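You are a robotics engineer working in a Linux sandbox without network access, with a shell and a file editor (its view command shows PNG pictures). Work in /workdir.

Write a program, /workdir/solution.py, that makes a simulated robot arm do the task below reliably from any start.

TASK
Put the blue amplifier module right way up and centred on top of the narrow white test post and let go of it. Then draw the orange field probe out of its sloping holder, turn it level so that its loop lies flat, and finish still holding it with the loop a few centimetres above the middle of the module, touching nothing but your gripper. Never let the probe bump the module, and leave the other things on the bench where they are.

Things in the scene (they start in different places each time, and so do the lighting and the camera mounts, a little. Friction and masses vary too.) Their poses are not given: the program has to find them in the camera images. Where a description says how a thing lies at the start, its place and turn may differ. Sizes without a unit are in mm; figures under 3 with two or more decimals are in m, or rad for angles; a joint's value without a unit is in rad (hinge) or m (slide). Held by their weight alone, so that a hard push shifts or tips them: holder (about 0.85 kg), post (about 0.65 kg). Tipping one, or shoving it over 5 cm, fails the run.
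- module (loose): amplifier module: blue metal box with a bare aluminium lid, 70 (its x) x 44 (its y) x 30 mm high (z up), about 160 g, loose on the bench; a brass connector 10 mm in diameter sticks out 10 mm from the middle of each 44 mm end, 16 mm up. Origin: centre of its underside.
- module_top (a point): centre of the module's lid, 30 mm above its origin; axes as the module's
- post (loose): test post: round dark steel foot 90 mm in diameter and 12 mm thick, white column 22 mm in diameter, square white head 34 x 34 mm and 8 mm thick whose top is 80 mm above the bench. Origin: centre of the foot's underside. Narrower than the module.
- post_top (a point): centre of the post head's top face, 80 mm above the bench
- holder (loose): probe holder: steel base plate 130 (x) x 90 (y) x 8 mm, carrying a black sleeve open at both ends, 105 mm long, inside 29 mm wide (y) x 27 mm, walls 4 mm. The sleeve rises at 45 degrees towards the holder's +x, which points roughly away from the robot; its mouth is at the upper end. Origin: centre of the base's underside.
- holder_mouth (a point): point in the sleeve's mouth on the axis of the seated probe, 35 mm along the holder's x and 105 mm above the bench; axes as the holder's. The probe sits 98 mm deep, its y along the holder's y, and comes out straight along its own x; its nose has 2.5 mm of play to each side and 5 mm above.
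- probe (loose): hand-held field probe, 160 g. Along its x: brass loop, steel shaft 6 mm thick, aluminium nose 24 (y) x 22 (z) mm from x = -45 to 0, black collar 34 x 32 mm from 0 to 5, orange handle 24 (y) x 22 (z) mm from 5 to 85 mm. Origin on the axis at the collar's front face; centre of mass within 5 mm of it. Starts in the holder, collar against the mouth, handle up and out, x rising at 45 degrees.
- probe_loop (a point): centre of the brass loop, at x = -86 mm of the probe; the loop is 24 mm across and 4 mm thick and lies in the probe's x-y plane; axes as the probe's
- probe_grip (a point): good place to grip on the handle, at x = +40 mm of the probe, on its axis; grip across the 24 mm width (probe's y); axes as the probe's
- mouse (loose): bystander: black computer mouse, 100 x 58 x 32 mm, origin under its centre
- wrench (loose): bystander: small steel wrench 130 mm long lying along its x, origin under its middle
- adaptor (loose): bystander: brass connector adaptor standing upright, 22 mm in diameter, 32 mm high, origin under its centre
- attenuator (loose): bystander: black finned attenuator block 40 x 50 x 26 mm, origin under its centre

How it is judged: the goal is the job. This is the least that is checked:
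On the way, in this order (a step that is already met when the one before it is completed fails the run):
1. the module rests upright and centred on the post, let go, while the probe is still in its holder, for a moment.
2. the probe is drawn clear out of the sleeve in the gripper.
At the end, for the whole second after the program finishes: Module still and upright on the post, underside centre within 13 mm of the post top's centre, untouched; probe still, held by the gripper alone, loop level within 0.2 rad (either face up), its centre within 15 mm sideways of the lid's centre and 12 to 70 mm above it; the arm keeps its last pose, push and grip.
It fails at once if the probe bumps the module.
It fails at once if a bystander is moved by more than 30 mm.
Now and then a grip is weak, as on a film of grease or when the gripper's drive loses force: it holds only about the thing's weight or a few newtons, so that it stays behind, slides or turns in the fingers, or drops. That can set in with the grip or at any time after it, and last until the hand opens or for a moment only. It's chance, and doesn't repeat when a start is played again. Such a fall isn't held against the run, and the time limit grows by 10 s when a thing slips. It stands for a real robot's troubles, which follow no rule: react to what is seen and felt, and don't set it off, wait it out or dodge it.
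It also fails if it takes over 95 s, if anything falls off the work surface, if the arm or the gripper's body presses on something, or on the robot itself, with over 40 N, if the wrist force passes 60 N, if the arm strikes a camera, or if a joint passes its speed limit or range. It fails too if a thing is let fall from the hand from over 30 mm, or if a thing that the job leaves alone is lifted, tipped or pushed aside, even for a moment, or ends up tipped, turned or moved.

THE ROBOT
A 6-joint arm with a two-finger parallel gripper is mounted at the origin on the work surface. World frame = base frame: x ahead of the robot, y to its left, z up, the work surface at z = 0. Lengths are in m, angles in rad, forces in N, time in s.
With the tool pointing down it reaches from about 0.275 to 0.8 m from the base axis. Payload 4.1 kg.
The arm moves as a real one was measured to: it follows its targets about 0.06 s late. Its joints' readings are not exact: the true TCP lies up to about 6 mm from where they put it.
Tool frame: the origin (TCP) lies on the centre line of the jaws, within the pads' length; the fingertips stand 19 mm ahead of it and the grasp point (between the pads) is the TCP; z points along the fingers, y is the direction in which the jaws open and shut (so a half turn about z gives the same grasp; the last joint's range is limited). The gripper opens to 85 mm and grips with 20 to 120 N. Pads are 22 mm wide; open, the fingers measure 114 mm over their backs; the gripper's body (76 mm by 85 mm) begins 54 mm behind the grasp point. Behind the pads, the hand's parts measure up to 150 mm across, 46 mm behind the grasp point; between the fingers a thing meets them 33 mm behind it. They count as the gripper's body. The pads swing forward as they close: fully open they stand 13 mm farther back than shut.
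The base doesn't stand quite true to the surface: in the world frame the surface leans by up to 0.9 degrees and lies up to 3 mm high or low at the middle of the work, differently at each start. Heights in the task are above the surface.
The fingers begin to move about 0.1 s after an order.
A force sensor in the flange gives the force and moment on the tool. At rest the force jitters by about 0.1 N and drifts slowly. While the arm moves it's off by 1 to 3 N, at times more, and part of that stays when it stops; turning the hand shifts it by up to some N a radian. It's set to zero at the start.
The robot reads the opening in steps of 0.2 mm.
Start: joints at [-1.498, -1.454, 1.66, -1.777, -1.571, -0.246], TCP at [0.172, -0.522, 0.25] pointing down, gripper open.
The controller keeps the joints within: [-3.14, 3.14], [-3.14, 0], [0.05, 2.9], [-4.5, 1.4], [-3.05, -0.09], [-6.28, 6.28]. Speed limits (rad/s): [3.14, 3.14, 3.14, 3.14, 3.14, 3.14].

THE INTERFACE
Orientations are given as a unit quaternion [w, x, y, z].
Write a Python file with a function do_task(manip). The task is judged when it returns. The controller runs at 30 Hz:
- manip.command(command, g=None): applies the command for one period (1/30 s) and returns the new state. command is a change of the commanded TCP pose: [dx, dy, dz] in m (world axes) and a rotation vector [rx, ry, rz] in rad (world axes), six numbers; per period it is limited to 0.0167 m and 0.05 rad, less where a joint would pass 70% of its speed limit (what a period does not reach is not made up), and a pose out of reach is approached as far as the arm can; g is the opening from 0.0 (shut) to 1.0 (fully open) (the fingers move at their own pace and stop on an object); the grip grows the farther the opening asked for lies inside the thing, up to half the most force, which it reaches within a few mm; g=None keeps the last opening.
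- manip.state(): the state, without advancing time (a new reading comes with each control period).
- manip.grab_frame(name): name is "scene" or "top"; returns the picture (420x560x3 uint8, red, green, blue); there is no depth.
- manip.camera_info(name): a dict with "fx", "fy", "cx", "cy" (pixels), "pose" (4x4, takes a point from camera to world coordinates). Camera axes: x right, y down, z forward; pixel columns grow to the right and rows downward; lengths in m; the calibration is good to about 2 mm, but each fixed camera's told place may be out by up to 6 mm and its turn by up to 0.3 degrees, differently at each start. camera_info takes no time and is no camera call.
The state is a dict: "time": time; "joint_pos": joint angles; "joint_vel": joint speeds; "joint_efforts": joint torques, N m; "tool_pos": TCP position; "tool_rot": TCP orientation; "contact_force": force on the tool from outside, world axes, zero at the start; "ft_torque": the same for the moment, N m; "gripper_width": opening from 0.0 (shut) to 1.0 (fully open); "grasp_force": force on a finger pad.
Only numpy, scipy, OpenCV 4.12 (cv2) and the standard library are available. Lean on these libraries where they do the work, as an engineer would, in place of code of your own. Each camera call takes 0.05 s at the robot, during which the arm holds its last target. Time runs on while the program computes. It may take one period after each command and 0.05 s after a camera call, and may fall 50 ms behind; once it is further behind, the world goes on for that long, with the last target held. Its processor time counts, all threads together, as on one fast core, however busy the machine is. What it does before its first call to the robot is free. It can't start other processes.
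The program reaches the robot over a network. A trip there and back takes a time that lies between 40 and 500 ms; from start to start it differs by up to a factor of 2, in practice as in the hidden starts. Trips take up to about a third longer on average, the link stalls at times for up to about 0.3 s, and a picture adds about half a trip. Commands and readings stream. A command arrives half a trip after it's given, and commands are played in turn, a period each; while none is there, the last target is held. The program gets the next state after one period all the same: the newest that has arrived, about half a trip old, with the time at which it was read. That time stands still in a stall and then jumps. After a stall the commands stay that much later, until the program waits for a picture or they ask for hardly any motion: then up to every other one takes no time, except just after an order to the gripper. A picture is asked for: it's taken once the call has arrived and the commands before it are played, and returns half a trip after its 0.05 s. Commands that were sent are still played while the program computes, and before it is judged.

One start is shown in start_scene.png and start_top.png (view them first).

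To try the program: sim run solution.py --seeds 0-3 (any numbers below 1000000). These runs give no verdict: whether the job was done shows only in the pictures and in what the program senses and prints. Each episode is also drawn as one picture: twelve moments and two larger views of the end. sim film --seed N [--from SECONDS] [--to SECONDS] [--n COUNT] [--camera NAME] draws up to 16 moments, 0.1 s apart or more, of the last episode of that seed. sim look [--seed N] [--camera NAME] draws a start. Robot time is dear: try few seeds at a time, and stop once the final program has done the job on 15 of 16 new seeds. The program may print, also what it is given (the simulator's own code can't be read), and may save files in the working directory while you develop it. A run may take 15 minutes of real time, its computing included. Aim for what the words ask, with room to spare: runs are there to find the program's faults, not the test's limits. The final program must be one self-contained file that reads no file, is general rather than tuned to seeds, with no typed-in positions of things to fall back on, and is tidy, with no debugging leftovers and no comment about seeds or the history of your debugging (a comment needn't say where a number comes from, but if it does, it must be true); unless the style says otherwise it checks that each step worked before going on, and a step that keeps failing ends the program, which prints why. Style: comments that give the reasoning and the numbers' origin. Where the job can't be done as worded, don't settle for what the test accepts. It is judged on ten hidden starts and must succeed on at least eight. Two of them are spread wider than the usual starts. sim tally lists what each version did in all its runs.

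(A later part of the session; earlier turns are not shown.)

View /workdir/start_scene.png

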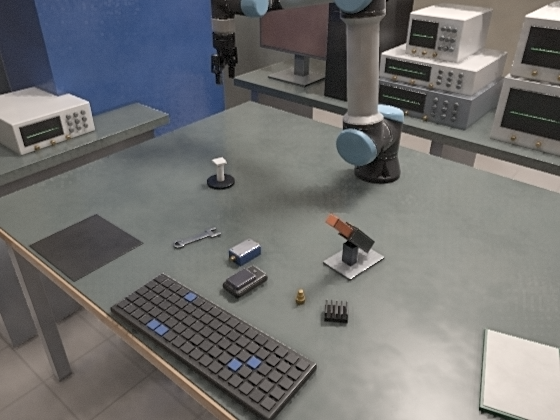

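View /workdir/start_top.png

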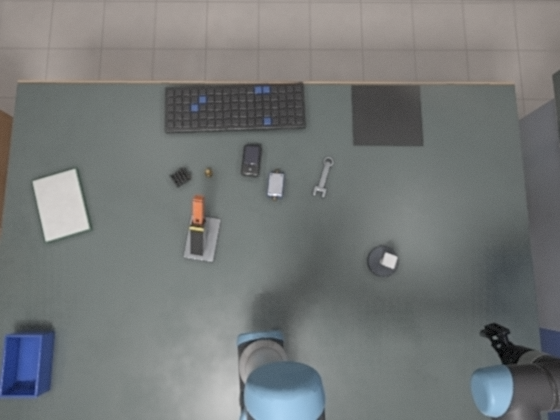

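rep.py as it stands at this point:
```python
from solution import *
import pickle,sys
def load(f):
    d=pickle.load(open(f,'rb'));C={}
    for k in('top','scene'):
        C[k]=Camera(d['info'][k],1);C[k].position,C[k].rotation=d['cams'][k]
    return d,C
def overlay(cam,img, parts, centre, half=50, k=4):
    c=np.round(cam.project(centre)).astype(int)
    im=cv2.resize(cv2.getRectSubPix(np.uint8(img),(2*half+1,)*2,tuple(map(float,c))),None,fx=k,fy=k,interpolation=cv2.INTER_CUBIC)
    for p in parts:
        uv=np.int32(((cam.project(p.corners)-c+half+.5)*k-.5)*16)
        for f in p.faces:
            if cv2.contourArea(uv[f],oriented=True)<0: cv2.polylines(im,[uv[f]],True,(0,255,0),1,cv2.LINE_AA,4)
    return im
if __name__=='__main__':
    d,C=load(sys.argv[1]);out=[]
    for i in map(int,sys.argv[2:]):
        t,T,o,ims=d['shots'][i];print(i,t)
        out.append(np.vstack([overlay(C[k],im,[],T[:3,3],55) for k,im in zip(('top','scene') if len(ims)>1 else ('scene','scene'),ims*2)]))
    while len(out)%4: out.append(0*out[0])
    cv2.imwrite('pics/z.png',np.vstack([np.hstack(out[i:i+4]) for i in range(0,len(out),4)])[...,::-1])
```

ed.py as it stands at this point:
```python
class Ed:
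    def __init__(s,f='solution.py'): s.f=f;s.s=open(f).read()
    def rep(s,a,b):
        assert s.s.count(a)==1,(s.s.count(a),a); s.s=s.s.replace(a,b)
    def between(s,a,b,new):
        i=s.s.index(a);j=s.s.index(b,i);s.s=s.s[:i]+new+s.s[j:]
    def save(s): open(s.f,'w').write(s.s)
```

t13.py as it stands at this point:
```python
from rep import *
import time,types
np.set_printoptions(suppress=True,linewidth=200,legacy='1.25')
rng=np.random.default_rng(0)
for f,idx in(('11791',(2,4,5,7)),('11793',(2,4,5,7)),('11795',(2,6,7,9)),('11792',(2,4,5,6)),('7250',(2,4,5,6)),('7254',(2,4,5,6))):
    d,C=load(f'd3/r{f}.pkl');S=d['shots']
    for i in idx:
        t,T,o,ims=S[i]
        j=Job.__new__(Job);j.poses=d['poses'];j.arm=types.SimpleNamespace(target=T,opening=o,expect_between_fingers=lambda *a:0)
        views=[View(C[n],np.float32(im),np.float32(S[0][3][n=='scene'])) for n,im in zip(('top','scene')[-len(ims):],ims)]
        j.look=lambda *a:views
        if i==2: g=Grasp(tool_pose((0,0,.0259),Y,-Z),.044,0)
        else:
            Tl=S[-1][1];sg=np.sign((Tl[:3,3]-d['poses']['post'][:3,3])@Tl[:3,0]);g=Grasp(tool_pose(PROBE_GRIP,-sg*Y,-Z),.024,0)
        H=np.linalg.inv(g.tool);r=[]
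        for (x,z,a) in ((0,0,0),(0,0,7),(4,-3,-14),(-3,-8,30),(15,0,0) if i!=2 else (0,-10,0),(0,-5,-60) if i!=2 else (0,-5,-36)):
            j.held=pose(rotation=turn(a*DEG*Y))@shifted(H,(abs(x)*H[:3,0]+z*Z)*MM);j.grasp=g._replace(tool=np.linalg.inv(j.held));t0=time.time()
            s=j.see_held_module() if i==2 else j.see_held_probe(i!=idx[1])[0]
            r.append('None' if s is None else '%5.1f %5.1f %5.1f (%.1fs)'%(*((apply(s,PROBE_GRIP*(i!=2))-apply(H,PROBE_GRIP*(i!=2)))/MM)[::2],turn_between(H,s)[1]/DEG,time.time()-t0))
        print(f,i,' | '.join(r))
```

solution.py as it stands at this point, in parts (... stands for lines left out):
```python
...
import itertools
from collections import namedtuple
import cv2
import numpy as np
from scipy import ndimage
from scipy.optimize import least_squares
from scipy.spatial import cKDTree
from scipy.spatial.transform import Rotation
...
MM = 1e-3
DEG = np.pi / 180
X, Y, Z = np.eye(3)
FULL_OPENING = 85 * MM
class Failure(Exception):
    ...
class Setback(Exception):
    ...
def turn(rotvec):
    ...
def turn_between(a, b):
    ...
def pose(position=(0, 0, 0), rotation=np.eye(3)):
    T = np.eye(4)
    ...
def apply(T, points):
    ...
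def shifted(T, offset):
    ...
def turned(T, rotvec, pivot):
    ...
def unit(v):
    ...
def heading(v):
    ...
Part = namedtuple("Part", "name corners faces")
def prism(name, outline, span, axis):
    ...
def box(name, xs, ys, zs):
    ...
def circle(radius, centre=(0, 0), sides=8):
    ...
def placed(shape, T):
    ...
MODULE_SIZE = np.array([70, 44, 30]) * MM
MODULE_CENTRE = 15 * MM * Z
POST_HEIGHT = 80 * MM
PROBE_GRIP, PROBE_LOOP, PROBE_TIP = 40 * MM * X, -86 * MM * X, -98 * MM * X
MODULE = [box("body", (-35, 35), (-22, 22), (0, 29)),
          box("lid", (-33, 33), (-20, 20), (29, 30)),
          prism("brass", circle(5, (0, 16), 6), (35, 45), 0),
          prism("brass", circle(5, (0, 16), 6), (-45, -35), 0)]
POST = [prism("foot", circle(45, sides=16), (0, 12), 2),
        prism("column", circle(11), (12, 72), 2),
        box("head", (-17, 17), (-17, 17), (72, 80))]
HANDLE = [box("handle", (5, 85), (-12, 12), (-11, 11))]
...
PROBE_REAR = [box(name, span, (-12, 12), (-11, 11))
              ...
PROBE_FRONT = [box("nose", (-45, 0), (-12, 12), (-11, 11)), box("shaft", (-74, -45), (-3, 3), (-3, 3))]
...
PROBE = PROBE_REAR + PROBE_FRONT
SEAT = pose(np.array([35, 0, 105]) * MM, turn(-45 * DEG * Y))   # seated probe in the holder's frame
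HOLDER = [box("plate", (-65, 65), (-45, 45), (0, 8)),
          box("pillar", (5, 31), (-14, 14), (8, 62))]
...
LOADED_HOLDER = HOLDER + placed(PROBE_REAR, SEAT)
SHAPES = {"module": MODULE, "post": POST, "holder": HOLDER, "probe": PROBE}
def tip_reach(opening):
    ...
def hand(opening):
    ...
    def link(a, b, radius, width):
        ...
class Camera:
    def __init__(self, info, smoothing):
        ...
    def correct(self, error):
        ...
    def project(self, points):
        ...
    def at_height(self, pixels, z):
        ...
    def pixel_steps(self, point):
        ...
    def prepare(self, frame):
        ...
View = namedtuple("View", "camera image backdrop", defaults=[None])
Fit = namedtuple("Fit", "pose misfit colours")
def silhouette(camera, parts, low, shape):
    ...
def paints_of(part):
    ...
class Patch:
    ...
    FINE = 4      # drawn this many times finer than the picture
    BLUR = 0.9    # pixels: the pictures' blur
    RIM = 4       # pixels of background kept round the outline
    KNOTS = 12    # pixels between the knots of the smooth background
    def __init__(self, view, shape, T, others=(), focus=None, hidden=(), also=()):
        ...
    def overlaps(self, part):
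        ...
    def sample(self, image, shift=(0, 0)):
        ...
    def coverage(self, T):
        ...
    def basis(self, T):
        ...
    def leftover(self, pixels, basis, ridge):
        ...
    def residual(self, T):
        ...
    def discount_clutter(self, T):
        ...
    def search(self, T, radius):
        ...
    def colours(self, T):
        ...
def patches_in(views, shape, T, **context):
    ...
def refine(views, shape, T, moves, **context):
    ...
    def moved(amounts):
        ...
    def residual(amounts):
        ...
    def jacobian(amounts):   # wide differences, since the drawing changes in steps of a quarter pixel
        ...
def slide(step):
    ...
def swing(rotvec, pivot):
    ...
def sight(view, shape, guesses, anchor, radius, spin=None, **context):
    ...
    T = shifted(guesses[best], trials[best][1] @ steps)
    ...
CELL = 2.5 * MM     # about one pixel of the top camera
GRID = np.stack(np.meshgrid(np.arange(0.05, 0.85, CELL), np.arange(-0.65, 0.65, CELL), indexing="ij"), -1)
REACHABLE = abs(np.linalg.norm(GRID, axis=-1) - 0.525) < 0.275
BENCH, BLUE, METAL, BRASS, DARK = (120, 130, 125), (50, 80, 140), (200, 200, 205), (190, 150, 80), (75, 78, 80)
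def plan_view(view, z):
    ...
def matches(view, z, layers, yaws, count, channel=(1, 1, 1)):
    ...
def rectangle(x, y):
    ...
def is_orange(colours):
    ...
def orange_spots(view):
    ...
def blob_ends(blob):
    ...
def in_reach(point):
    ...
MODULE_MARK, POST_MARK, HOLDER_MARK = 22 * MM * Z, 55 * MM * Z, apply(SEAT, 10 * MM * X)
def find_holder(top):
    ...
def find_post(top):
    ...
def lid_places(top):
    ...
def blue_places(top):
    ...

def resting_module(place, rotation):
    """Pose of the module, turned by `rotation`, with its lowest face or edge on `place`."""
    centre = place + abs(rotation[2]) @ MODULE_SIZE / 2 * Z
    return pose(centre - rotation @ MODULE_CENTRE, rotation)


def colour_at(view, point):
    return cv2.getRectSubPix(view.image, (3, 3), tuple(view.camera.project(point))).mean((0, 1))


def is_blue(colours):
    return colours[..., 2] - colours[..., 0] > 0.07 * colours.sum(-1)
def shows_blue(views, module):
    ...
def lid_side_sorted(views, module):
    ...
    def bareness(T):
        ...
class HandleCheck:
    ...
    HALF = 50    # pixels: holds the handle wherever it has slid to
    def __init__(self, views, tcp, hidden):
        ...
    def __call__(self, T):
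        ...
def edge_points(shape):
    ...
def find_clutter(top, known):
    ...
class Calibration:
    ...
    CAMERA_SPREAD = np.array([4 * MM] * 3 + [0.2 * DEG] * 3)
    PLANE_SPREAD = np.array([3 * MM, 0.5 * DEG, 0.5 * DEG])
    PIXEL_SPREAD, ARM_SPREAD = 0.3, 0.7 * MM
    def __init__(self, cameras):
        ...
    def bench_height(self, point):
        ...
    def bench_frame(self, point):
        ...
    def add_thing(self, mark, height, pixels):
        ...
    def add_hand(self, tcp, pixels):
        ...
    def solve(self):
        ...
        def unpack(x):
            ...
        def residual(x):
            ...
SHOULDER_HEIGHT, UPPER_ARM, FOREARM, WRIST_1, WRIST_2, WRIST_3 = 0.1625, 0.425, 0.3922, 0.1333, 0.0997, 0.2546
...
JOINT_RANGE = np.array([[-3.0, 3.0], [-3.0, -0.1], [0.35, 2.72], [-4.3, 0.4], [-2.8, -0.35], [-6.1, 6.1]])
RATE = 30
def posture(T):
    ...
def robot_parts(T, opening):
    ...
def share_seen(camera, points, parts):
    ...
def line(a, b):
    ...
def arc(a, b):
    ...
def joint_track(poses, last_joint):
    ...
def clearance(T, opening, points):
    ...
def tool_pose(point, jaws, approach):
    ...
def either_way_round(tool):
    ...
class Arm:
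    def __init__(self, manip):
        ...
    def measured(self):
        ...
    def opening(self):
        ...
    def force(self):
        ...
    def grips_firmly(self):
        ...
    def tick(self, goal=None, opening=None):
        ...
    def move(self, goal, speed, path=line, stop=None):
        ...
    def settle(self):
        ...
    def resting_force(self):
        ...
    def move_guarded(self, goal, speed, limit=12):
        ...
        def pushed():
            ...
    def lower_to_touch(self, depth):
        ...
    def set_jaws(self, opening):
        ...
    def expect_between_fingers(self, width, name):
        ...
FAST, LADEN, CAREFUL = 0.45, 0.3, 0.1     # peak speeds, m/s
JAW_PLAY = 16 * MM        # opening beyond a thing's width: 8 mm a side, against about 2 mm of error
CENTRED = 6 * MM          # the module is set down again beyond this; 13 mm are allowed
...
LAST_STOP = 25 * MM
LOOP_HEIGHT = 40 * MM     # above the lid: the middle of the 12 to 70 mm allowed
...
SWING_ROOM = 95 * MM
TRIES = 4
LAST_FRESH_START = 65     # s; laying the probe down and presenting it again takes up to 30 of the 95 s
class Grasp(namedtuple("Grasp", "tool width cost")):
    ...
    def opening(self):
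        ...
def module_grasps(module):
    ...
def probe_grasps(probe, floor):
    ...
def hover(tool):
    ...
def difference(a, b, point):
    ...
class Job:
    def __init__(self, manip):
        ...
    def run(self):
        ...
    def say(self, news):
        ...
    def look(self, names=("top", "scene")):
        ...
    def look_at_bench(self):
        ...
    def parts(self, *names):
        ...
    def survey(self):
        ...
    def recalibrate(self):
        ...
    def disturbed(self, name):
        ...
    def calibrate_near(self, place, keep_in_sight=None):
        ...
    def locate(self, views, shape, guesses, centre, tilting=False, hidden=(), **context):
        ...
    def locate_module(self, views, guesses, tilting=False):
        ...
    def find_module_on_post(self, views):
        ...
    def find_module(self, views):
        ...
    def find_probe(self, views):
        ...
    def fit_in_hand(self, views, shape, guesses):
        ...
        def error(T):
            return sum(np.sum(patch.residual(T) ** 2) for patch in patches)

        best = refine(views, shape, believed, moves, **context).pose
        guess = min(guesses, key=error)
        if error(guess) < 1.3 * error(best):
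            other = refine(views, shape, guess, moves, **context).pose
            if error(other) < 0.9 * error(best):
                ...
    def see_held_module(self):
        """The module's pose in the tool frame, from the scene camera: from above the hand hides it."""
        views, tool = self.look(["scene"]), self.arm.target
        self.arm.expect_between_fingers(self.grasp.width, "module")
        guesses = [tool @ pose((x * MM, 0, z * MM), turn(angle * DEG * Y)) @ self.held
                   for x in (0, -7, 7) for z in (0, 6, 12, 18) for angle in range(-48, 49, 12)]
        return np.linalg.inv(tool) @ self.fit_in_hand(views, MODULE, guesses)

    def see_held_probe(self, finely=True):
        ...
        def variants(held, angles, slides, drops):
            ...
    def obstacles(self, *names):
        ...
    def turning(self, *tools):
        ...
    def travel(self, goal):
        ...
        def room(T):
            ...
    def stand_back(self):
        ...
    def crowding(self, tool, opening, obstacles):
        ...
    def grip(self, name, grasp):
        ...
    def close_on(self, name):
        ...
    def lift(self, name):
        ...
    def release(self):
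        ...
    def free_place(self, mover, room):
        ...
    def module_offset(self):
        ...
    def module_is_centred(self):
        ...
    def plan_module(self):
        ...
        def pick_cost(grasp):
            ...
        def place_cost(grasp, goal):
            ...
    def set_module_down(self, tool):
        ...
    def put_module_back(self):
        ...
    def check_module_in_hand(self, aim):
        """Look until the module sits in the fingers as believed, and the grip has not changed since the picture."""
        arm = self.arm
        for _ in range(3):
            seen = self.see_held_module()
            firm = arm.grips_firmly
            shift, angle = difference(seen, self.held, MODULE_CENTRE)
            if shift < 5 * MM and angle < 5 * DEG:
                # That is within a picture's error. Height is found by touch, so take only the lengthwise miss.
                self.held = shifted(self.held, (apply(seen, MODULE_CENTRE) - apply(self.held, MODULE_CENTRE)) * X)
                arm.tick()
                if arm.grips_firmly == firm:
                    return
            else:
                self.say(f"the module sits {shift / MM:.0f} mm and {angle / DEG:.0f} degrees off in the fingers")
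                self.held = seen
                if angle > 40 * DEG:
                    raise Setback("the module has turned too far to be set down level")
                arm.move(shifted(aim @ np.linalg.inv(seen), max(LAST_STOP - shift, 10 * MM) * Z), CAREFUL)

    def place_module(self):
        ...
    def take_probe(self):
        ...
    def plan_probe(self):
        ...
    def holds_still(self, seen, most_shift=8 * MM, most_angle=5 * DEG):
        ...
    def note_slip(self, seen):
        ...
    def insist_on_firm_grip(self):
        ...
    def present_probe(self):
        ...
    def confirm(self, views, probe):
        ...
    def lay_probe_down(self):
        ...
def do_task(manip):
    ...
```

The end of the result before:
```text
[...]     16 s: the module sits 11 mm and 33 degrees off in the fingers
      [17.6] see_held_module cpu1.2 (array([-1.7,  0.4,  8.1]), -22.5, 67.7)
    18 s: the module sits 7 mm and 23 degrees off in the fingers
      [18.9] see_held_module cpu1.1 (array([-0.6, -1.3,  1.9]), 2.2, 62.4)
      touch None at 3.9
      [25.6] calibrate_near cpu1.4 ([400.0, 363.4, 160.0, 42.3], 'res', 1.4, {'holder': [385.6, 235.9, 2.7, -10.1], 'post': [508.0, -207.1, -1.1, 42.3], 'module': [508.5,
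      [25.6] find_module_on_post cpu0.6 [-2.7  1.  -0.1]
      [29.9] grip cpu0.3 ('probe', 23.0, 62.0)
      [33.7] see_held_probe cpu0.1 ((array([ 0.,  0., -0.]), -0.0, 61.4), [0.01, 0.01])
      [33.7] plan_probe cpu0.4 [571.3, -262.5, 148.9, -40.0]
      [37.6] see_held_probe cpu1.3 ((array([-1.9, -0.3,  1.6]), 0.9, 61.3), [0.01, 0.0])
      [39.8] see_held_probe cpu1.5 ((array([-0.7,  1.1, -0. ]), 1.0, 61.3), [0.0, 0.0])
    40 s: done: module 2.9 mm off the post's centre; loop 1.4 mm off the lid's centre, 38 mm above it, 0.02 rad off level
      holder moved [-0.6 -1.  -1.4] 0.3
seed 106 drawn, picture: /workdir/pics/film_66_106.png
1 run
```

```bash
cd /workdir; cat > t19.py <<'E'
from rep import *
d,C=load('d3/r20628.pkl');S=d['shots'];H=np.linalg.inv(tool_pose((0,0,.0259),Y,-Z));r=[]
for i in (2,3,4):
    t,T,o,ims=S[i];r.append(np.vstack([overlay(C['scene'],ims[0],p,T[:3,3],35,6) for p in ([],placed(MODULE,T@H))]))
t,T,o,ims=S[2];v=View(C['scene'],np.float32(ims[0]),np.float32(S[0][3][1]))
G=[T@pose((x*MM,0,z*MM),turn(a*DEG*Y))@H for x in (0,-7,7) for z in (0,6,12,18) for a in range(-48,49,12)]
pa=Patch(v,MODULE,T@H,placed(POST,d['poses']['post']),hidden=robot_parts(T,o),also=G[::5]);res=pa.residual(T@H).reshape(-1,3);q=[]
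for val in(pa.pixels,128+2*res):
    im=np.zeros((71,71,3));im[pa.rows,pa.cols]=val;q.append(cv2.resize(np.uint8(im.clip(0,255)),None,fx=6,fy=6,interpolation=0))
r.append(np.vstack(q));cv2.imwrite('pics/z.png',np.hstack(r)[...,::-1])
print(np.array([(pa.residual(g)**2).sum()/1e3 for g in G]).reshape(3,4,9).round())
E
python3 t19.py
```

View /workdir/pics/z.png

```text
[[[ 652.  724.  791.  850.  519.  557.  542.  549.  600.]
  [ 649.  648.  737.  808.  673.  647.  642.  675.  715.]
  [ 705.  662.  768.  741.  695.  703.  666.  739.  867.]
  [ 817.  817.  862.  748.  692.  633.  782.  959. 1047.]]

 [[ 735.  843.  918.  908.  585.  530.  522.  506.  507.]
  [ 705.  787.  848.  859.  712.  650.  665.  640.  617.]
  [ 730.  778.  884.  822.  746.  715.  697.  716.  792.]
  [ 872.  979.  985.  868.  770.  684.  674.  773.  956.]]

 [[ 655.  681.  687.  686.  562.  638.  614.  588.  615.]
  [ 635.  615.  672.  689.  685.  670.  615.  643.  686.]
  [ 701.  647.  633.  668.  677.  672.  712.  797.  883.]
  [ 811.  693.  634.  635.  643.  647.  876. 1086. 1106.]]]
```

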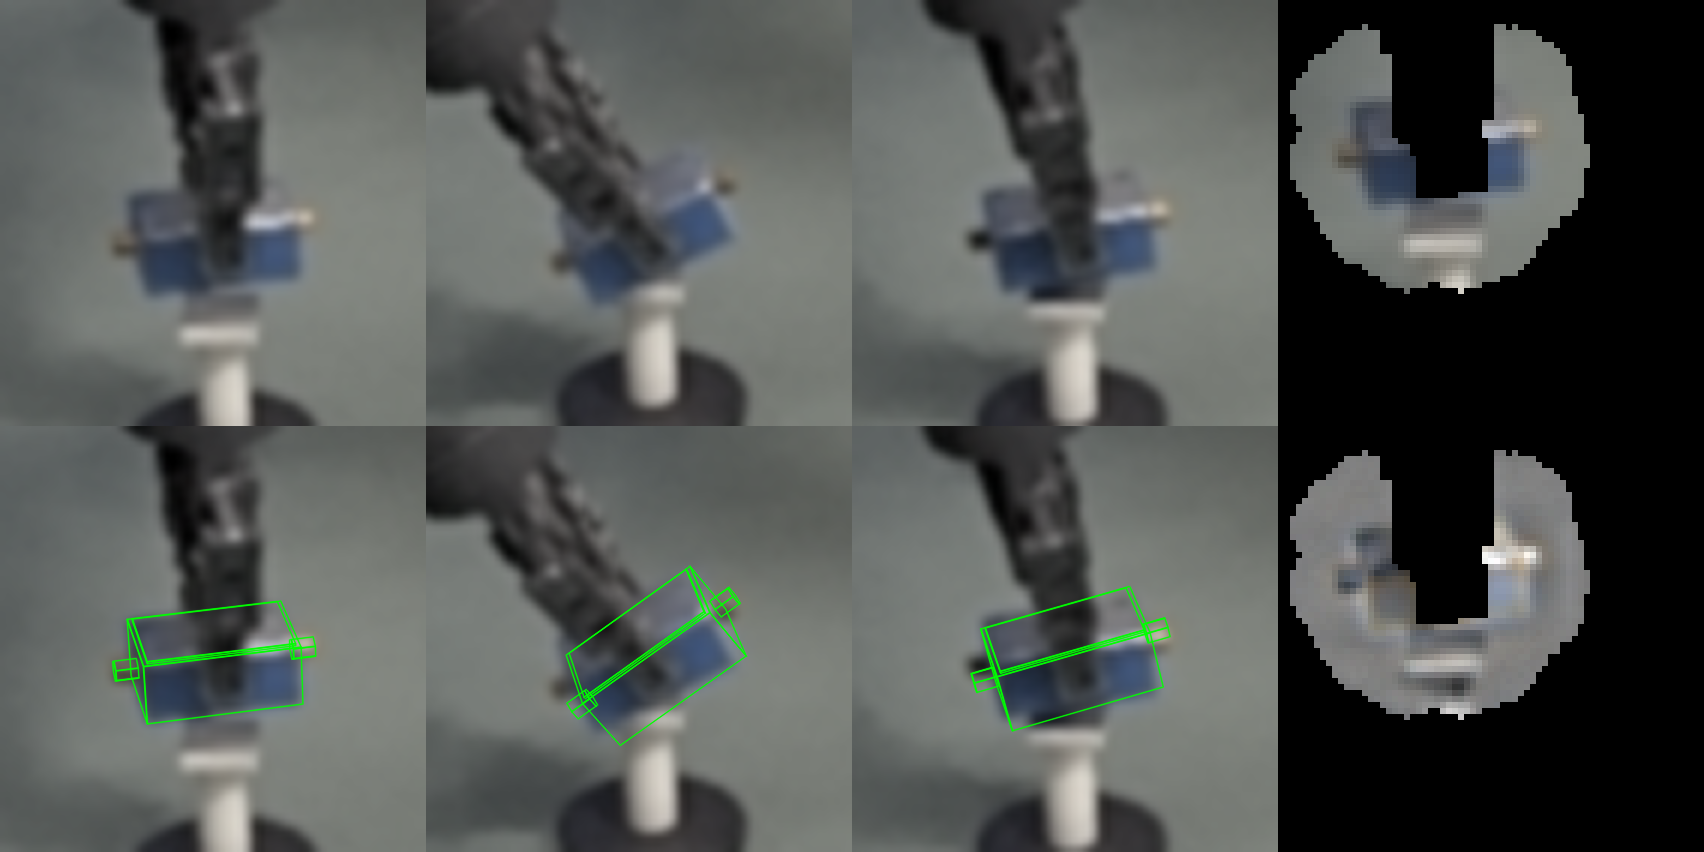

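```bash
cd /workdir; python3 - <<'E'
from ed import Ed
e=Ed()
e.rep('''        self.arm.expect_between_fingers(self.grasp.width, "module")
        guesses = [tool''','''        self.arm.expect_between_fingers(self.grasp.width, "module")
        views = [View(view.camera, unshadowed(view.image), unshadowed(view.backdrop)) for view in views]
        guesses = [tool''')
e.rep("def colour_at",'''def unshadowed(image):
    """The picture with its hues kept and its brightness mostly evened out: the hand shades what it holds."""
    brightness = image.mean(2, keepdims=True) + 10
    return 200 * (image + 10) / brightness + 0.3 * brightness


def colour_at''')
e.rep("if error(other) < 0.9 * error(best):","if error(other) < 0.8 * error(best):")
e.rep('''                arm.move(shifted(aim @ np.linalg.inv(seen), max(LAST_STOP - shift, 10 * MM) * Z), CAREFUL)
''','''                # Stay high enough to clear the post even if that was wrong; the next look will tell.
                height = LAST_STOP + MODULE_SIZE[0] / 2 * np.sin(angle)
                arm.move(shifted(aim @ np.linalg.inv(seen), height * Z), CAREFUL)
        raise Setback("the module does not stay put in the fingers")
''')
e.save()
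E
cat > t20.py <<'E'
from rep import *
import time,types,glob
np.set_printoptions(suppress=True,linewidth=200,legacy='1.25')
for f in sorted(glob.glob('d3/r*')):
    d,C=load(f);S=d['shots']
    for i,(t,T,o,ims) in enumerate(S):
        if len(ims)>1 or abs(o-.043)>.003 or (T[2,2]>-.99 and '20628' not in f): continue
        j=Job.__new__(Job);j.poses=d['poses'];j.arm=types.SimpleNamespace(target=T,opening=o,expect_between_fingers=lambda *a:0)
        views=[View(C['scene'],np.float32(ims[0]),np.float32(S[0][3][1]))];j.look=lambda *a:views
        g=Grasp(tool_pose((0,0,.0259),Y,-Z),.044,0);H=np.linalg.inv(g.tool);r=[]
        for (x,z,a) in ((0,0,0),(0,-6,0),(4,-3,-14),(0,-12,0),(-3,-8,30)):
            j.held=pose(rotation=turn(a*DEG*Y))@shifted(H,(x*X+z*Z)*MM);j.grasp=g
            s=j.see_held_module()
            r.append('%5.1f %5.1f %5.1f'%(*((apply(s,MODULE_CENTRE)-apply(H,MODULE_CENTRE))/MM)[::2],turn_between(H,s)[1]/DEG))
        print(f[3:-4].ljust(7),i,' | '.join(r))
E
OMP_NUM_THREADS=1 python3 t20.py; OMP_NUM_THREADS=1 python3 t13.py | grep -vE '^[0-9]+ [24] ' | sed 's/([0-9.]*s)//g'
```

```text
r10443  4  -0.4  -0.0  -0.4 |  -0.1  -0.8  -1.1 |   0.0  -0.3  -2.0 |  -0.1  -0.4  -1.6 |  -0.2  -0.5  -1.4
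r1059   2   2.2  -0.4   0.7 |   2.1  -0.7   0.5 |   2.8   0.1   0.6 |   2.2  -0.4   0.7 |   2.9  -0.2   0.3
r1060   4  -3.4  -2.7   1.2 |  -2.8  -2.6   0.7 |  -3.1  -2.4  -0.8 |  -3.3  -2.9  -0.3 |  -3.3  -2.4   1.8
r11791  2  -4.0   1.2  -1.1 |  -4.0   1.4  -1.1 |  -3.4   1.6  -3.5 |  -4.2   0.9  -0.7 |  -3.7   1.0  -2.1
r11792  2   0.7   2.4   0.6 |   0.5   2.0   0.7 |   0.9   2.2   0.6 |   0.7   2.4   0.6 |   1.0   2.6   0.5
r11793  2   0.3   0.7   0.2 |   0.7   0.9   0.1 |   0.5   0.7  -0.1 |   0.3   0.7   0.2 |   0.5   0.7   0.2
r11795  2  -2.8  -0.1   1.0 |  -2.9   0.6   1.2 |  -2.9   0.1  -0.2 |  -2.8  -0.1   1.0 |  -3.3   0.5   3.4
r19777  2   1.9  -2.8  -0.3 |   1.8  -2.5  -0.1 |   2.1  -3.3  -2.0 |   1.8  -2.7  -0.6 |   1.8  -2.5  -0.6
r19780  2  -1.6  -1.2  -0.4 |  -1.6  -1.2  -0.4 |  -1.3  -1.2  -0.7 |  -1.5  -0.9  -0.4 |  -1.6  -1.0  -0.7
r19781  2  -4.0   3.0   1.4 |  -3.9   2.8   2.0 |  -3.9   3.4   1.5 |  -4.6   2.9   1.3 |  -4.0   3.1   1.7
r19783  2   0.6  -0.6   1.2 |   0.8  -0.9   1.0 |   2.6  -0.6  -3.1 |   0.6  -0.6   1.2 |   0.6  -1.0   1.0
r20628  2   1.2  -0.0   1.5 |   1.3  -0.6   1.5 |   3.2  -1.1  -2.9 |   1.2  -0.0   1.5 |  -3.4  -8.7  28.1
r20628  3   2.2  -4.6   9.8 |   2.6  -4.9   8.9 |   1.8  -5.8  10.8 |   2.2  -6.6   8.8 |   2.4  -5.7  10.0
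r20628  4   1.7  -1.4   9.7 |   1.7  -1.2   9.5 |   1.7  -2.2  11.2 |   1.4  -1.2  11.9 |   1.7  -2.1  10.5
r22035  2  -0.8  -0.5   0.3 |  -0.7  -0.3   0.4 |  -0.6  -0.7  -0.2 |  -0.8  -0.5   0.3 |  -1.0  -0.6   2.1
r22038  2  -2.1  -1.1  -0.1 |  -1.7  -0.6   0.0 |  -2.1  -1.1  -0.1 |  -2.0  -0.9  -0.9 |  -2.1  -1.1   0.0
r22668  2  -1.1  -0.7   2.1 |  -1.2  -0.8   2.4 |  -1.1  -0.7   2.5 |  -1.1  -0.7   2.1 |  -1.3  -0.9   2.5
r28663  3  -1.4  -1.8   0.8 |  -0.9  -1.2   0.8 |  -1.2  -1.8  -2.1 |  -1.6  -2.2   0.3 |  -1.3  -1.7   1.0
r30178  2   3.0   0.8   0.8 |   3.0   0.8   1.2 |   3.2   0.9   0.2 |   3.0   0.8   0.8 |   3.0   0.9   1.0
r31360  2  -0.8   1.6  -1.1 |  -1.0   1.6  -0.8 |  -0.0   0.9  -3.0 |  -0.8   1.6  -1.1 |  -1.1   1.9   0.2
r32699  2  -1.0   0.2  -0.8 |  -0.9  -0.3  -1.0 |  -0.9  -0.1  -1.9 |  -1.0   0.2  -0.8 |  -0.7  -0.6  -1.6
r3469   4   0.2   0.3  -0.2 |   0.2   0.1  -0.4 |   0.7  -0.4  -1.4 |   0.4  -0.4  -0.4 |   0.3   0.1  -0.6
r7250   2  -0.7   1.8   1.4 |  -0.5   2.0   1.6 |  -1.1   1.3   1.5 |  -0.7   1.8   1.4 |  -1.1   1.4   1.9
r7254   2  -0.9   1.6   0.6 |  -0.9   1.2   1.0 |  -0.6   1.3  -1.5 |  -0.9   1.6   0.6 |  -1.1   1.4   1.6
11791 5  -3.4   3.6   0.9  |  -3.4   3.1   1.2  |  -3.5   3.4   0.9  |  -3.5   3.4   1.0  |  -3.5   4.5   0.8  |  -3.2   3.1   1.3 
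11791 7  -4.0   3.7   1.2  |  -4.0   4.1   1.2  |  -4.0   4.9   0.8  |  -3.9   3.5   1.1  |  -4.3   3.0   1.8  |  -4.0   4.4   1.1 
11793 5  -1.3   2.1   8.9  |  -1.3   2.2   8.7  |  -1.3   2.3   8.7  |  -1.4   2.7   8.6  |  -1.3   1.9   8.8  |  -1.3   2.2   8.8 
11793 7  -1.7   0.6   9.2  |  -1.8   0.8   8.9  |  -1.8   0.9   9.0  |  -1.8   0.7   9.0  |  -1.7   0.9   9.1  |  -1.7   0.9   9.1 
11795 6  -0.0  -0.0   0.0  |  -7.0  -0.0   0.0  |  -3.0   3.0   0.0  |  -3.8  -2.3  -5.0  |  -6.0  -0.0   0.0  |  -6.9   1.4   3.0 
11795 7  -2.3   0.3   0.8  |  -2.3   0.5   0.7  |  -2.7   0.8   0.5  |  -2.3  -0.6   1.3  |  -2.3   0.4   0.7  |  -2.6   1.2   0.3 
11795 9  -3.2   0.9   0.8  |  -3.2  -1.1   2.8  |  -3.2  -0.1   1.5  |  -3.3   0.7   0.9  |  -3.1   0.1   1.5  |  -3.2   0.2   1.4 
11792 5   2.0  -0.8  -1.7  |   2.1  -0.4  -1.8  |   2.4  -2.3   0.1  |   2.4  -2.1   0.2  |   2.4  -2.1   0.1  |   2.1  -0.2  -1.7 
11792 6   2.3   0.5  -2.1  |   2.1   0.8  -2.2  |   2.2   0.5  -2.1  |   2.2   0.5  -2.1  |   2.1   0.6  -2.1  |   2.2   0.4  -2.1 
7250 5  -4.4   2.5   0.1  |  -4.2   1.9   1.4  |  -4.4   2.6   0.2  |  -4.4   2.1   0.5  |  -4.4   2.2   0.3  |  -4.5   2.5   0.3 
7250 6  -5.2   1.7   0.6  |  -5.2   1.5   0.9  |  -5.2   1.9   0.5  |  -5.2   2.1   0.2  |  -5.3   2.0   0.4  |  -5.3   1.7   0.4 
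7254 5  -2.1   2.4  -0.0  |  -2.3   3.2   0.6  |  -2.3   2.9   0.1  |  -2.2   2.7   0.1  |  -2.2   2.5  -0.0  |  -2.1   2.7   0.1 
7254 6  -2.6   1.7   0.1  |  -2.7   1.1   0.3  |  -2.6   1.7  -0.2  |  -2.6   1.4  -0.3  |  -2.7   1.5  -0.1  |  -2.6   1.5  -0.1
```

```bash
cd /workdir; sim run solution.py --seeds 200-207 | grep -vE 'printed|drawn'
```

```text
seed 200: ran (42.98 s, 3.85 s of it while the program computed)
  peaks (forces smoothed over 0.04 s; joint_speed as a share of its limit): {'wrist_N': 14.35, 'joint_speed': 0.38}
    41 s: done: module 2.1 mm off the post's centre; loop 1.8 mm off the lid's centre, 40 mm above it, 0.01 rad off level
seed 201: ran (41.03 s, 2.98 s of it while the program computed)
  peaks (forces smoothed over 0.04 s; joint_speed as a share of its limit): {'wrist_N': 14.93, 'joint_speed': 0.49}
    39 s: done: module 1.6 mm off the post's centre; loop 1.0 mm off the lid's centre, 39 mm above it, 0.01 rad off level
seed 202: ran (39.16 s, 3.05 s of it while the program computed)
  peaks (forces smoothed over 0.04 s; joint_speed as a share of its limit): {'wrist_N': 13.67, 'joint_speed': 0.47}
    38 s: done: module 1.3 mm off the post's centre; loop 1.5 mm off the lid's centre, 40 mm above it, 0.00 rad off level
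seed 203: ran (41.49 s, 3.07 s of it while the program computed)
  peaks (forces smoothed over 0.04 s; joint_speed as a share of its limit): {'wrist_N': 11.51, 'joint_speed': 0.52}
    40 s: done: module 1.2 mm off the post's centre; loop 0.8 mm off the lid's centre, 40 mm above it, 0.00 rad off level
seed 204: ran (40.23 s, 3.69 s of it while the program computed)
  peaks (forces smoothed over 0.04 s; joint_speed as a share of its limit): {'wrist_N': 11.83, 'joint_speed': 0.46}
    39 s: done: module 1.0 mm off the post's centre; loop 0.6 mm off the lid's centre, 40 mm above it, 0.01 rad off level
seed 205: ran (42.87 s, 3.23 s of it while the program computed)
  peaks (forces smoothed over 0.04 s; joint_speed as a share of its limit): {'wrist_N': 7.35, 'joint_speed': 0.52}
    30 s: the grip on the probe has weakened; gripping again
    41 s: done: module 3.0 mm off the post's centre; loop 1.2 mm off the lid's centre, 39 mm above it, 0.00 rad off level
seed 206: ran (40.68 s, 3.19 s of it while the program computed)
  peaks (forces smoothed over 0.04 s; joint_speed as a share of its limit): {'wrist_N': 7.82, 'joint_speed': 0.53}
    39 s: done: module 1.3 mm off the post's centre; loop 2.6 mm off the lid's centre, 41 mm above it, 0.00 rad off level
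seed 207: ran (39.2 s, 3.64 s of it while the program computed)
  peaks (forces smoothed over 0.04 s; joint_speed as a share of its limit): {'wrist_N': 10.24, 'joint_speed': 0.52}
    38 s: done: module 1.3 mm off the post's centre; loop 1.1 mm off the lid's centre, 39 mm above it, 0.00 rad off level
8 run
```

```bash
cd /workdir; sim run solution.py --seeds 208-215 | grep -vE 'printed'; python3 - <<'E'
import cv2,glob,numpy as np
F=[sorted(glob.glob(f'pics/film_*_{s}.png'))[-1] for s in range(200,216)]
r=[cv2.resize(cv2.imread(f)[745:1045,680:1130],None,fx=1,fy=1) for f in F]
cv2.imwrite('pics/z.png',np.vstack([np.hstack(r[i:i+4]) for i in range(0,16,4)]))
r=[np.hstack([cv2.resize(cv2.imread(f)[0:225,0:300][80:200,50:280],None,fx=2,fy=2),cv2.resize(cv2.imread(f)[450:675,900:1200][80:200,50:280],None,fx=2,fy=2)]) for f in F]
cv2.imwrite('pics/z1.png',np.vstack([np.hstack(r[i:i+2]) for i in range(0,16,2)]))
E
```

View /workdir/pics/z.png

View /workdir/pics/z1.png

```text
seed 208: ran (41.32 s, 3.4 s of it while the program computed)
  peaks (forces smoothed over 0.04 s; joint_speed as a share of its limit): {'wrist_N': 13.29, 'joint_speed': 0.46}
    40 s: done: module 2.8 mm off the post's centre; loop 0.3 mm off the lid's centre, 40 mm above it, 0.00 rad off level
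seed 209: ran (45.48 s, 3.76 s of it while the program computed)
  peaks (forces smoothed over 0.04 s; joint_speed as a share of its limit): {'wrist_N': 10.56, 'joint_speed': 0.52}
    30 s: the grip on the probe has weakened; gripping again
    44 s: done: module 1.2 mm off the post's centre; loop 0.5 mm off the lid's centre, 39 mm above it, 0.01 rad off level
seed 210: ran (46.51 s, 3.99 s of it while the program computed)
  peaks (forces smoothed over 0.04 s; joint_speed as a share of its limit): {'wrist_N': 15.83, 'joint_speed': 0.53}
    30 s: the grip on the probe has weakened; gripping again
    45 s: done: module 2.5 mm off the post's centre; loop 1.6 mm off the lid's centre, 39 mm above it, 0.00 rad off level
seed 211: ran (38.47 s, 3.68 s of it while the program computed)
  peaks (forces smoothed over 0.04 s; joint_speed as a share of its limit): {'wrist_N': 10.39, 'joint_speed': 0.51}
    37 s: done: module 1.5 mm off the post's centre; loop 1.4 mm off the lid's centre, 41 mm above it, 0.00 rad off level
seed 212: ran (41.79 s, 5.35 s of it while the program computed)
  peaks (forces smoothed over 0.04 s; joint_speed as a share of its limit): {'wrist_N': 10.84, 'joint_speed': 0.53}
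    40 s: done: module 1.4 mm off the post's centre; loop 0.8 mm off the lid's centre, 41 mm above it, 0.00 rad off level
seed 213: ran (40.18 s, 4.53 s of it while the program computed)
  peaks (forces smoothed over 0.04 s; joint_speed as a share of its limit): {'wrist_N': 16.48, 'joint_speed': 0.51}
    39 s: done: module 1.9 mm off the post's centre; loop 3.2 mm off the lid's centre, 34 mm above it, 0.01 rad off level
seed 214: ran (41.23 s, 4.98 s of it while the program computed)
  peaks (forces smoothed over 0.04 s; joint_speed as a share of its limit): {'wrist_N': 9.52, 'joint_speed': 0.5}
    40 s: done: module 2.1 mm off the post's centre; loop 4.0 mm off the lid's centre, 41 mm above it, 0.02 rad off level
seed 215: ran (57.53 s, 4.95 s of it while the program computed)
  peaks (forces smoothed over 0.04 s; joint_speed as a share of its limit): {'wrist_N': 10.09, 'joint_speed': 0.55}
    14 s: the module is not between the fingers
    56 s: done: module 1.7 mm off the post's centre; loop 0.8 mm off the lid's centre, 35 mm above it, 0.04 rad off level
seed 208 drawn, picture: /workdir/pics/film_82_208.png
seed 209 drawn, picture: /workdir/pics/film_82_209.png
seed 210 drawn, picture: /workdir/pics/film_82_210.png
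seed 211 drawn, picture: /workdir/pics/film_82_211.png
seed 212 drawn, picture: /workdir/pics/film_82_212.png
seed 213 drawn, picture: /workdir/pics/film_82_213.png
seed 214 drawn, picture: /workdir/pics/film_82_214.png
seed 215 drawn, picture: /workdir/pics/film_82_215.png
8 run
```

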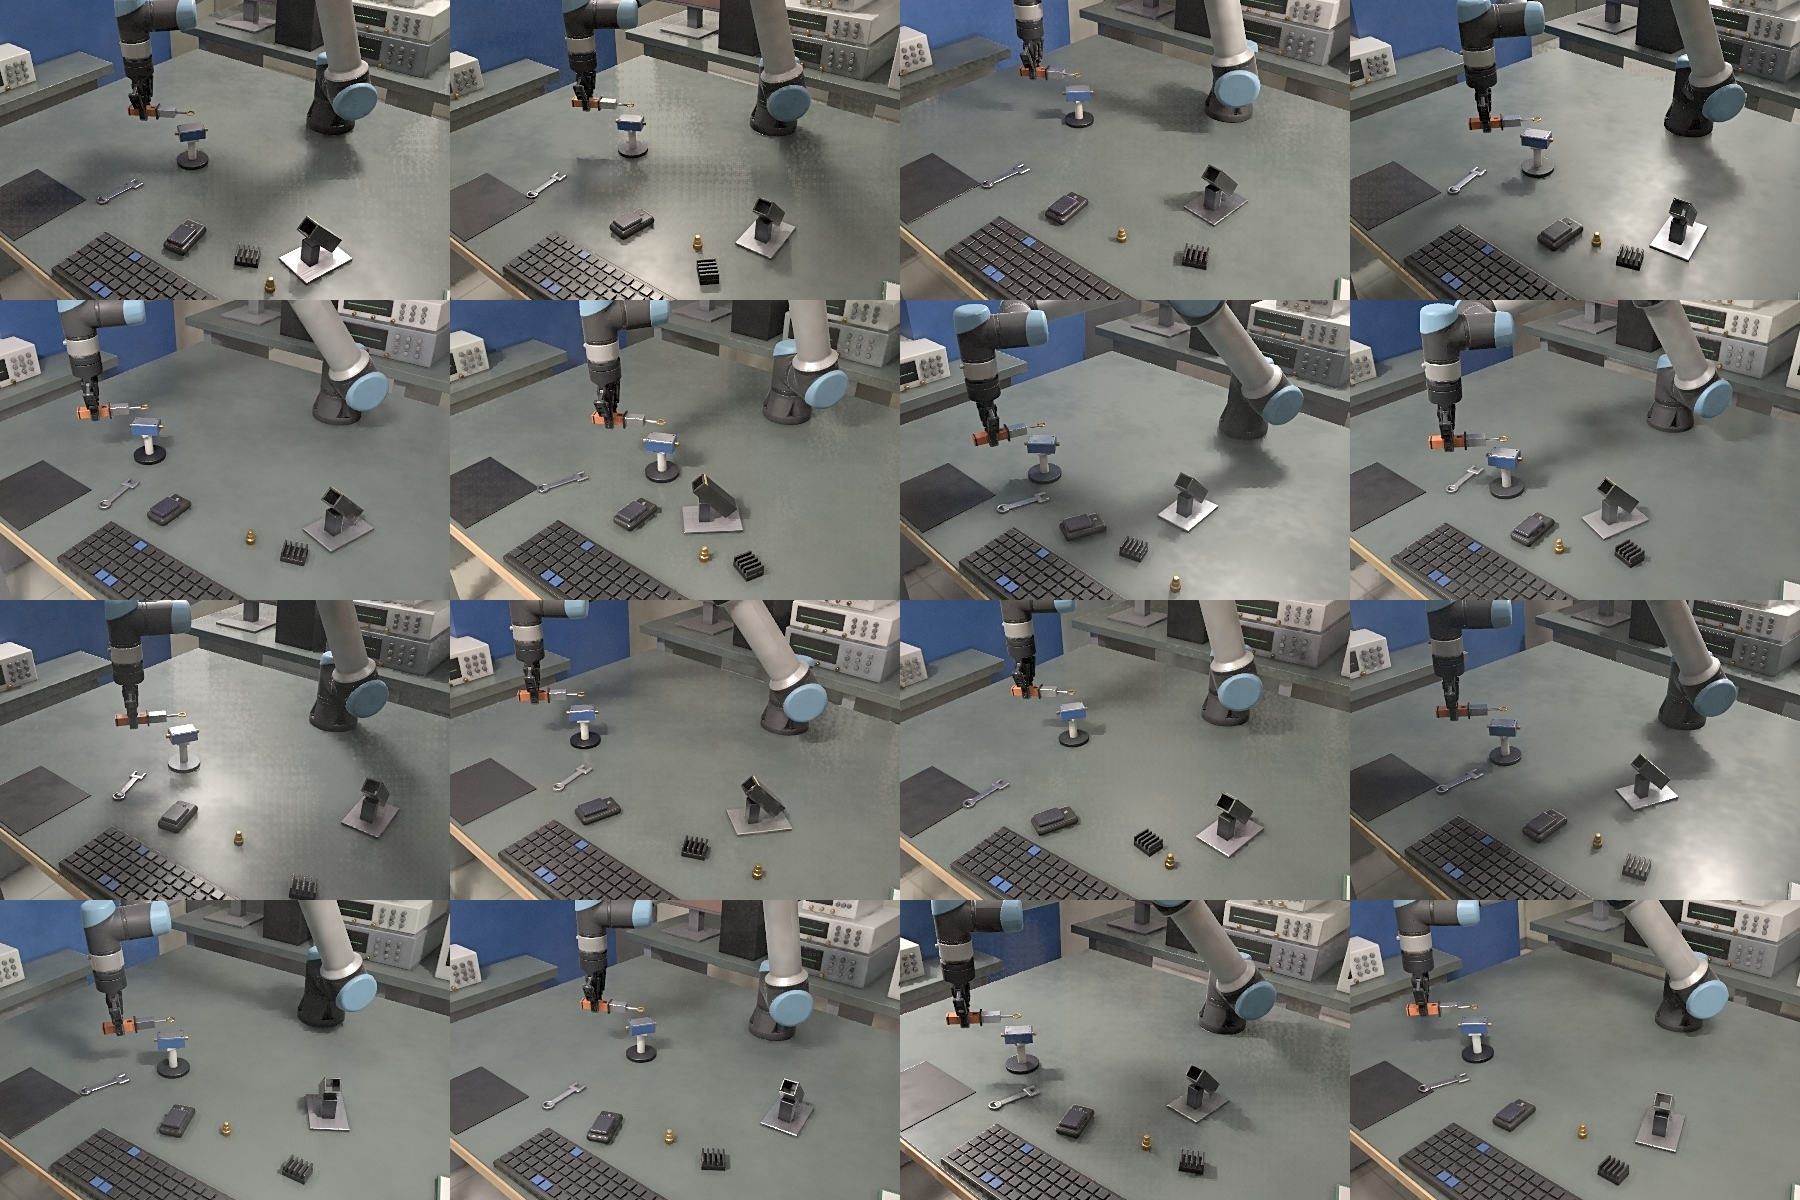

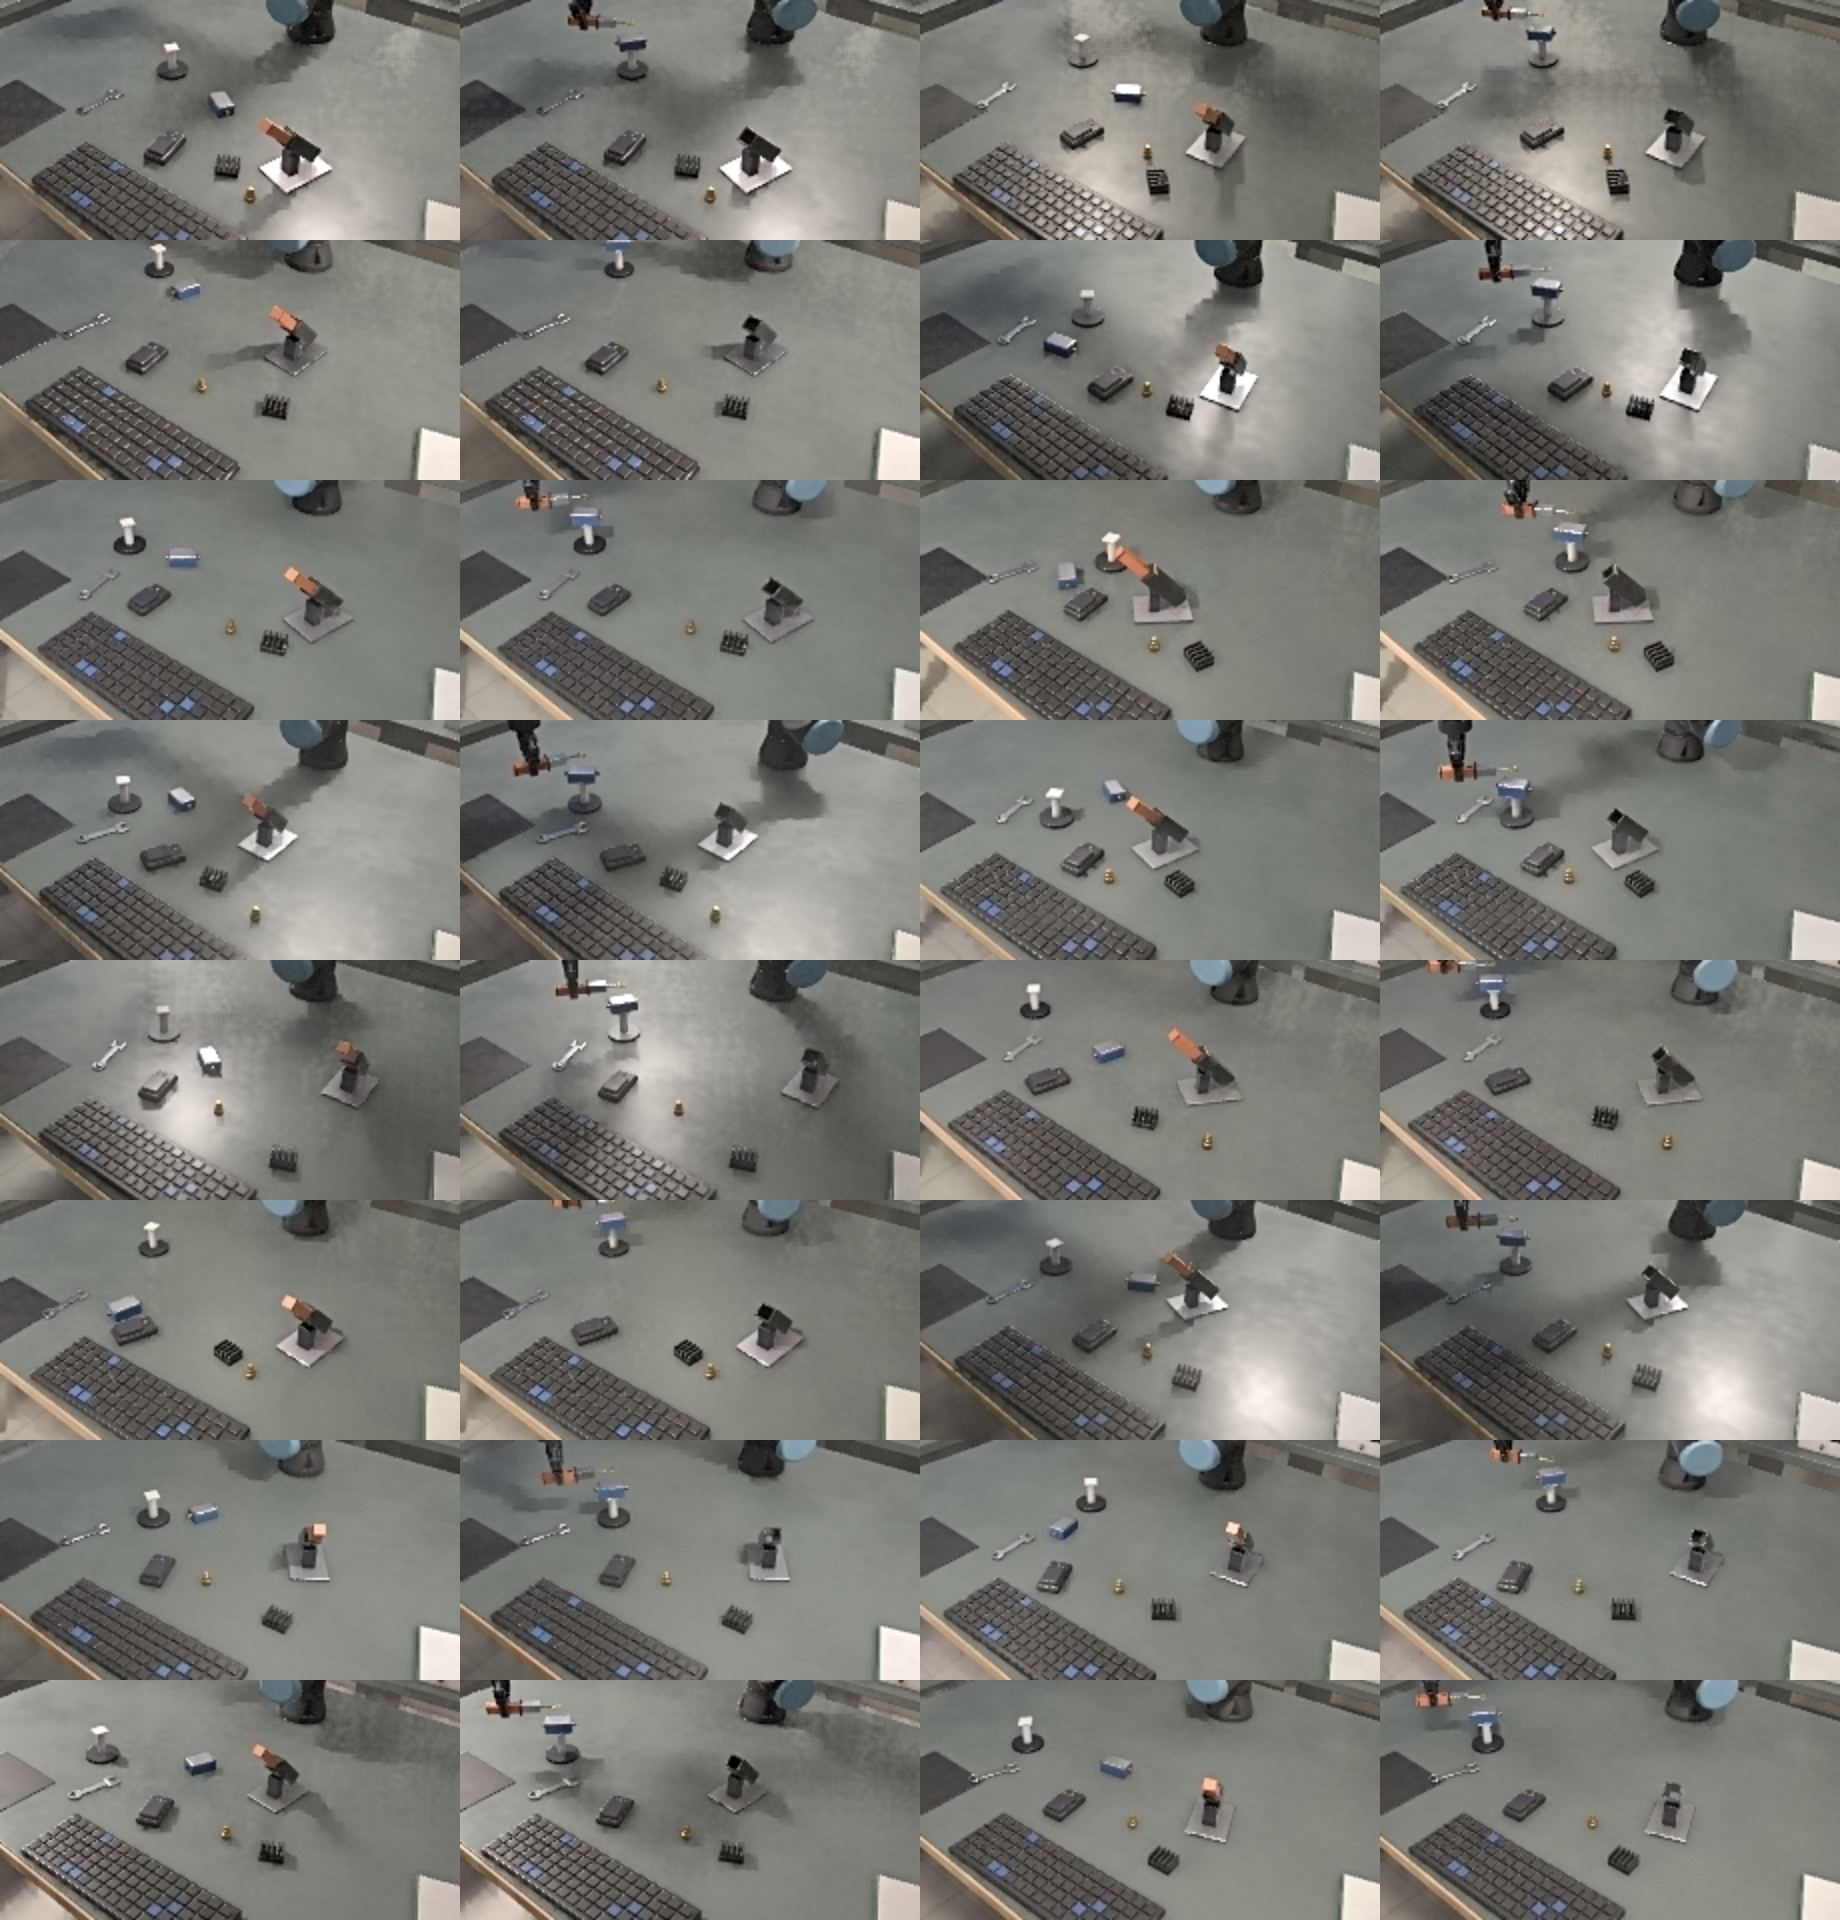

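```bash
cd /workdir && sim tally; ls -l solution.py; python3 -m py_compile solution.py && echo compiles; grep -nEi "seed|open\(|imwrite|np\.(save|load)" solution.py
```

```text
versions 1-8: 45 runs
version 9, fc.py: 1 runs, on seeds 22; peak wrist force 12 N, highest fall 0 mm, largest shift of a thing to be left alone 0 mm
version 10, fd.py: 1 runs, on seeds 23; peak wrist force 63 N, highest fall 17 mm, largest shift of a thing to be left alone 0 mm
version 11, fb.py: 2 runs, on seeds 21,24; peak wrist force 48 N, highest fall 86 mm, largest shift of a thing to be left alone 0 mm
version 12, fd.py: 2 runs, on seeds 23,25; peak wrist force 9 N, highest fall 25 mm, largest shift of a thing to be left alone 0 mm
version 13, fe.py: 1 runs, on seeds 26; peak wrist force 35 N, highest fall 0 mm, largest shift of a thing to be left alone 0 mm
version 14, fd.py: 1 runs, on seeds 25; peak wrist force 64 N, highest fall 20 mm, largest shift of a thing to be left alone 0 mm
version 15, fe.py: 2 runs, on seeds 26-27; peak wrist force 15 N, highest fall 1 mm, largest shift of a thing to be left alone 0 mm
version 16, fe.py: 1 runs, on seeds 27; peak wrist force 12 N, highest fall 1 mm, largest shift of a thing to be left alone 0 mm
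version 17, ff.py: 1 runs, on seeds 28; peak wrist force 9 N, highest fall 17 mm, largest shift of a thing to be left alone 0 mm
version 18, solution.py: 8 runs, on seeds 100-107; peak wrist force 43 N, highest fall 0 mm, largest shift of a thing to be left alone 0 mm
version 19, dev.py: 1 runs, on seeds 106; peak wrist force 46 N, highest fall 0 mm, largest shift of a thing to be left alone 0 mm
version 20, solution.py as it stands: 16 runs, on seeds 200-215; peak wrist force 16 N, highest fall 0 mm, largest shift of a thing to be left alone 0 mm
-rw-r--r-- 1 agent agent 76688 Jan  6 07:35 solution.py
compiles
```

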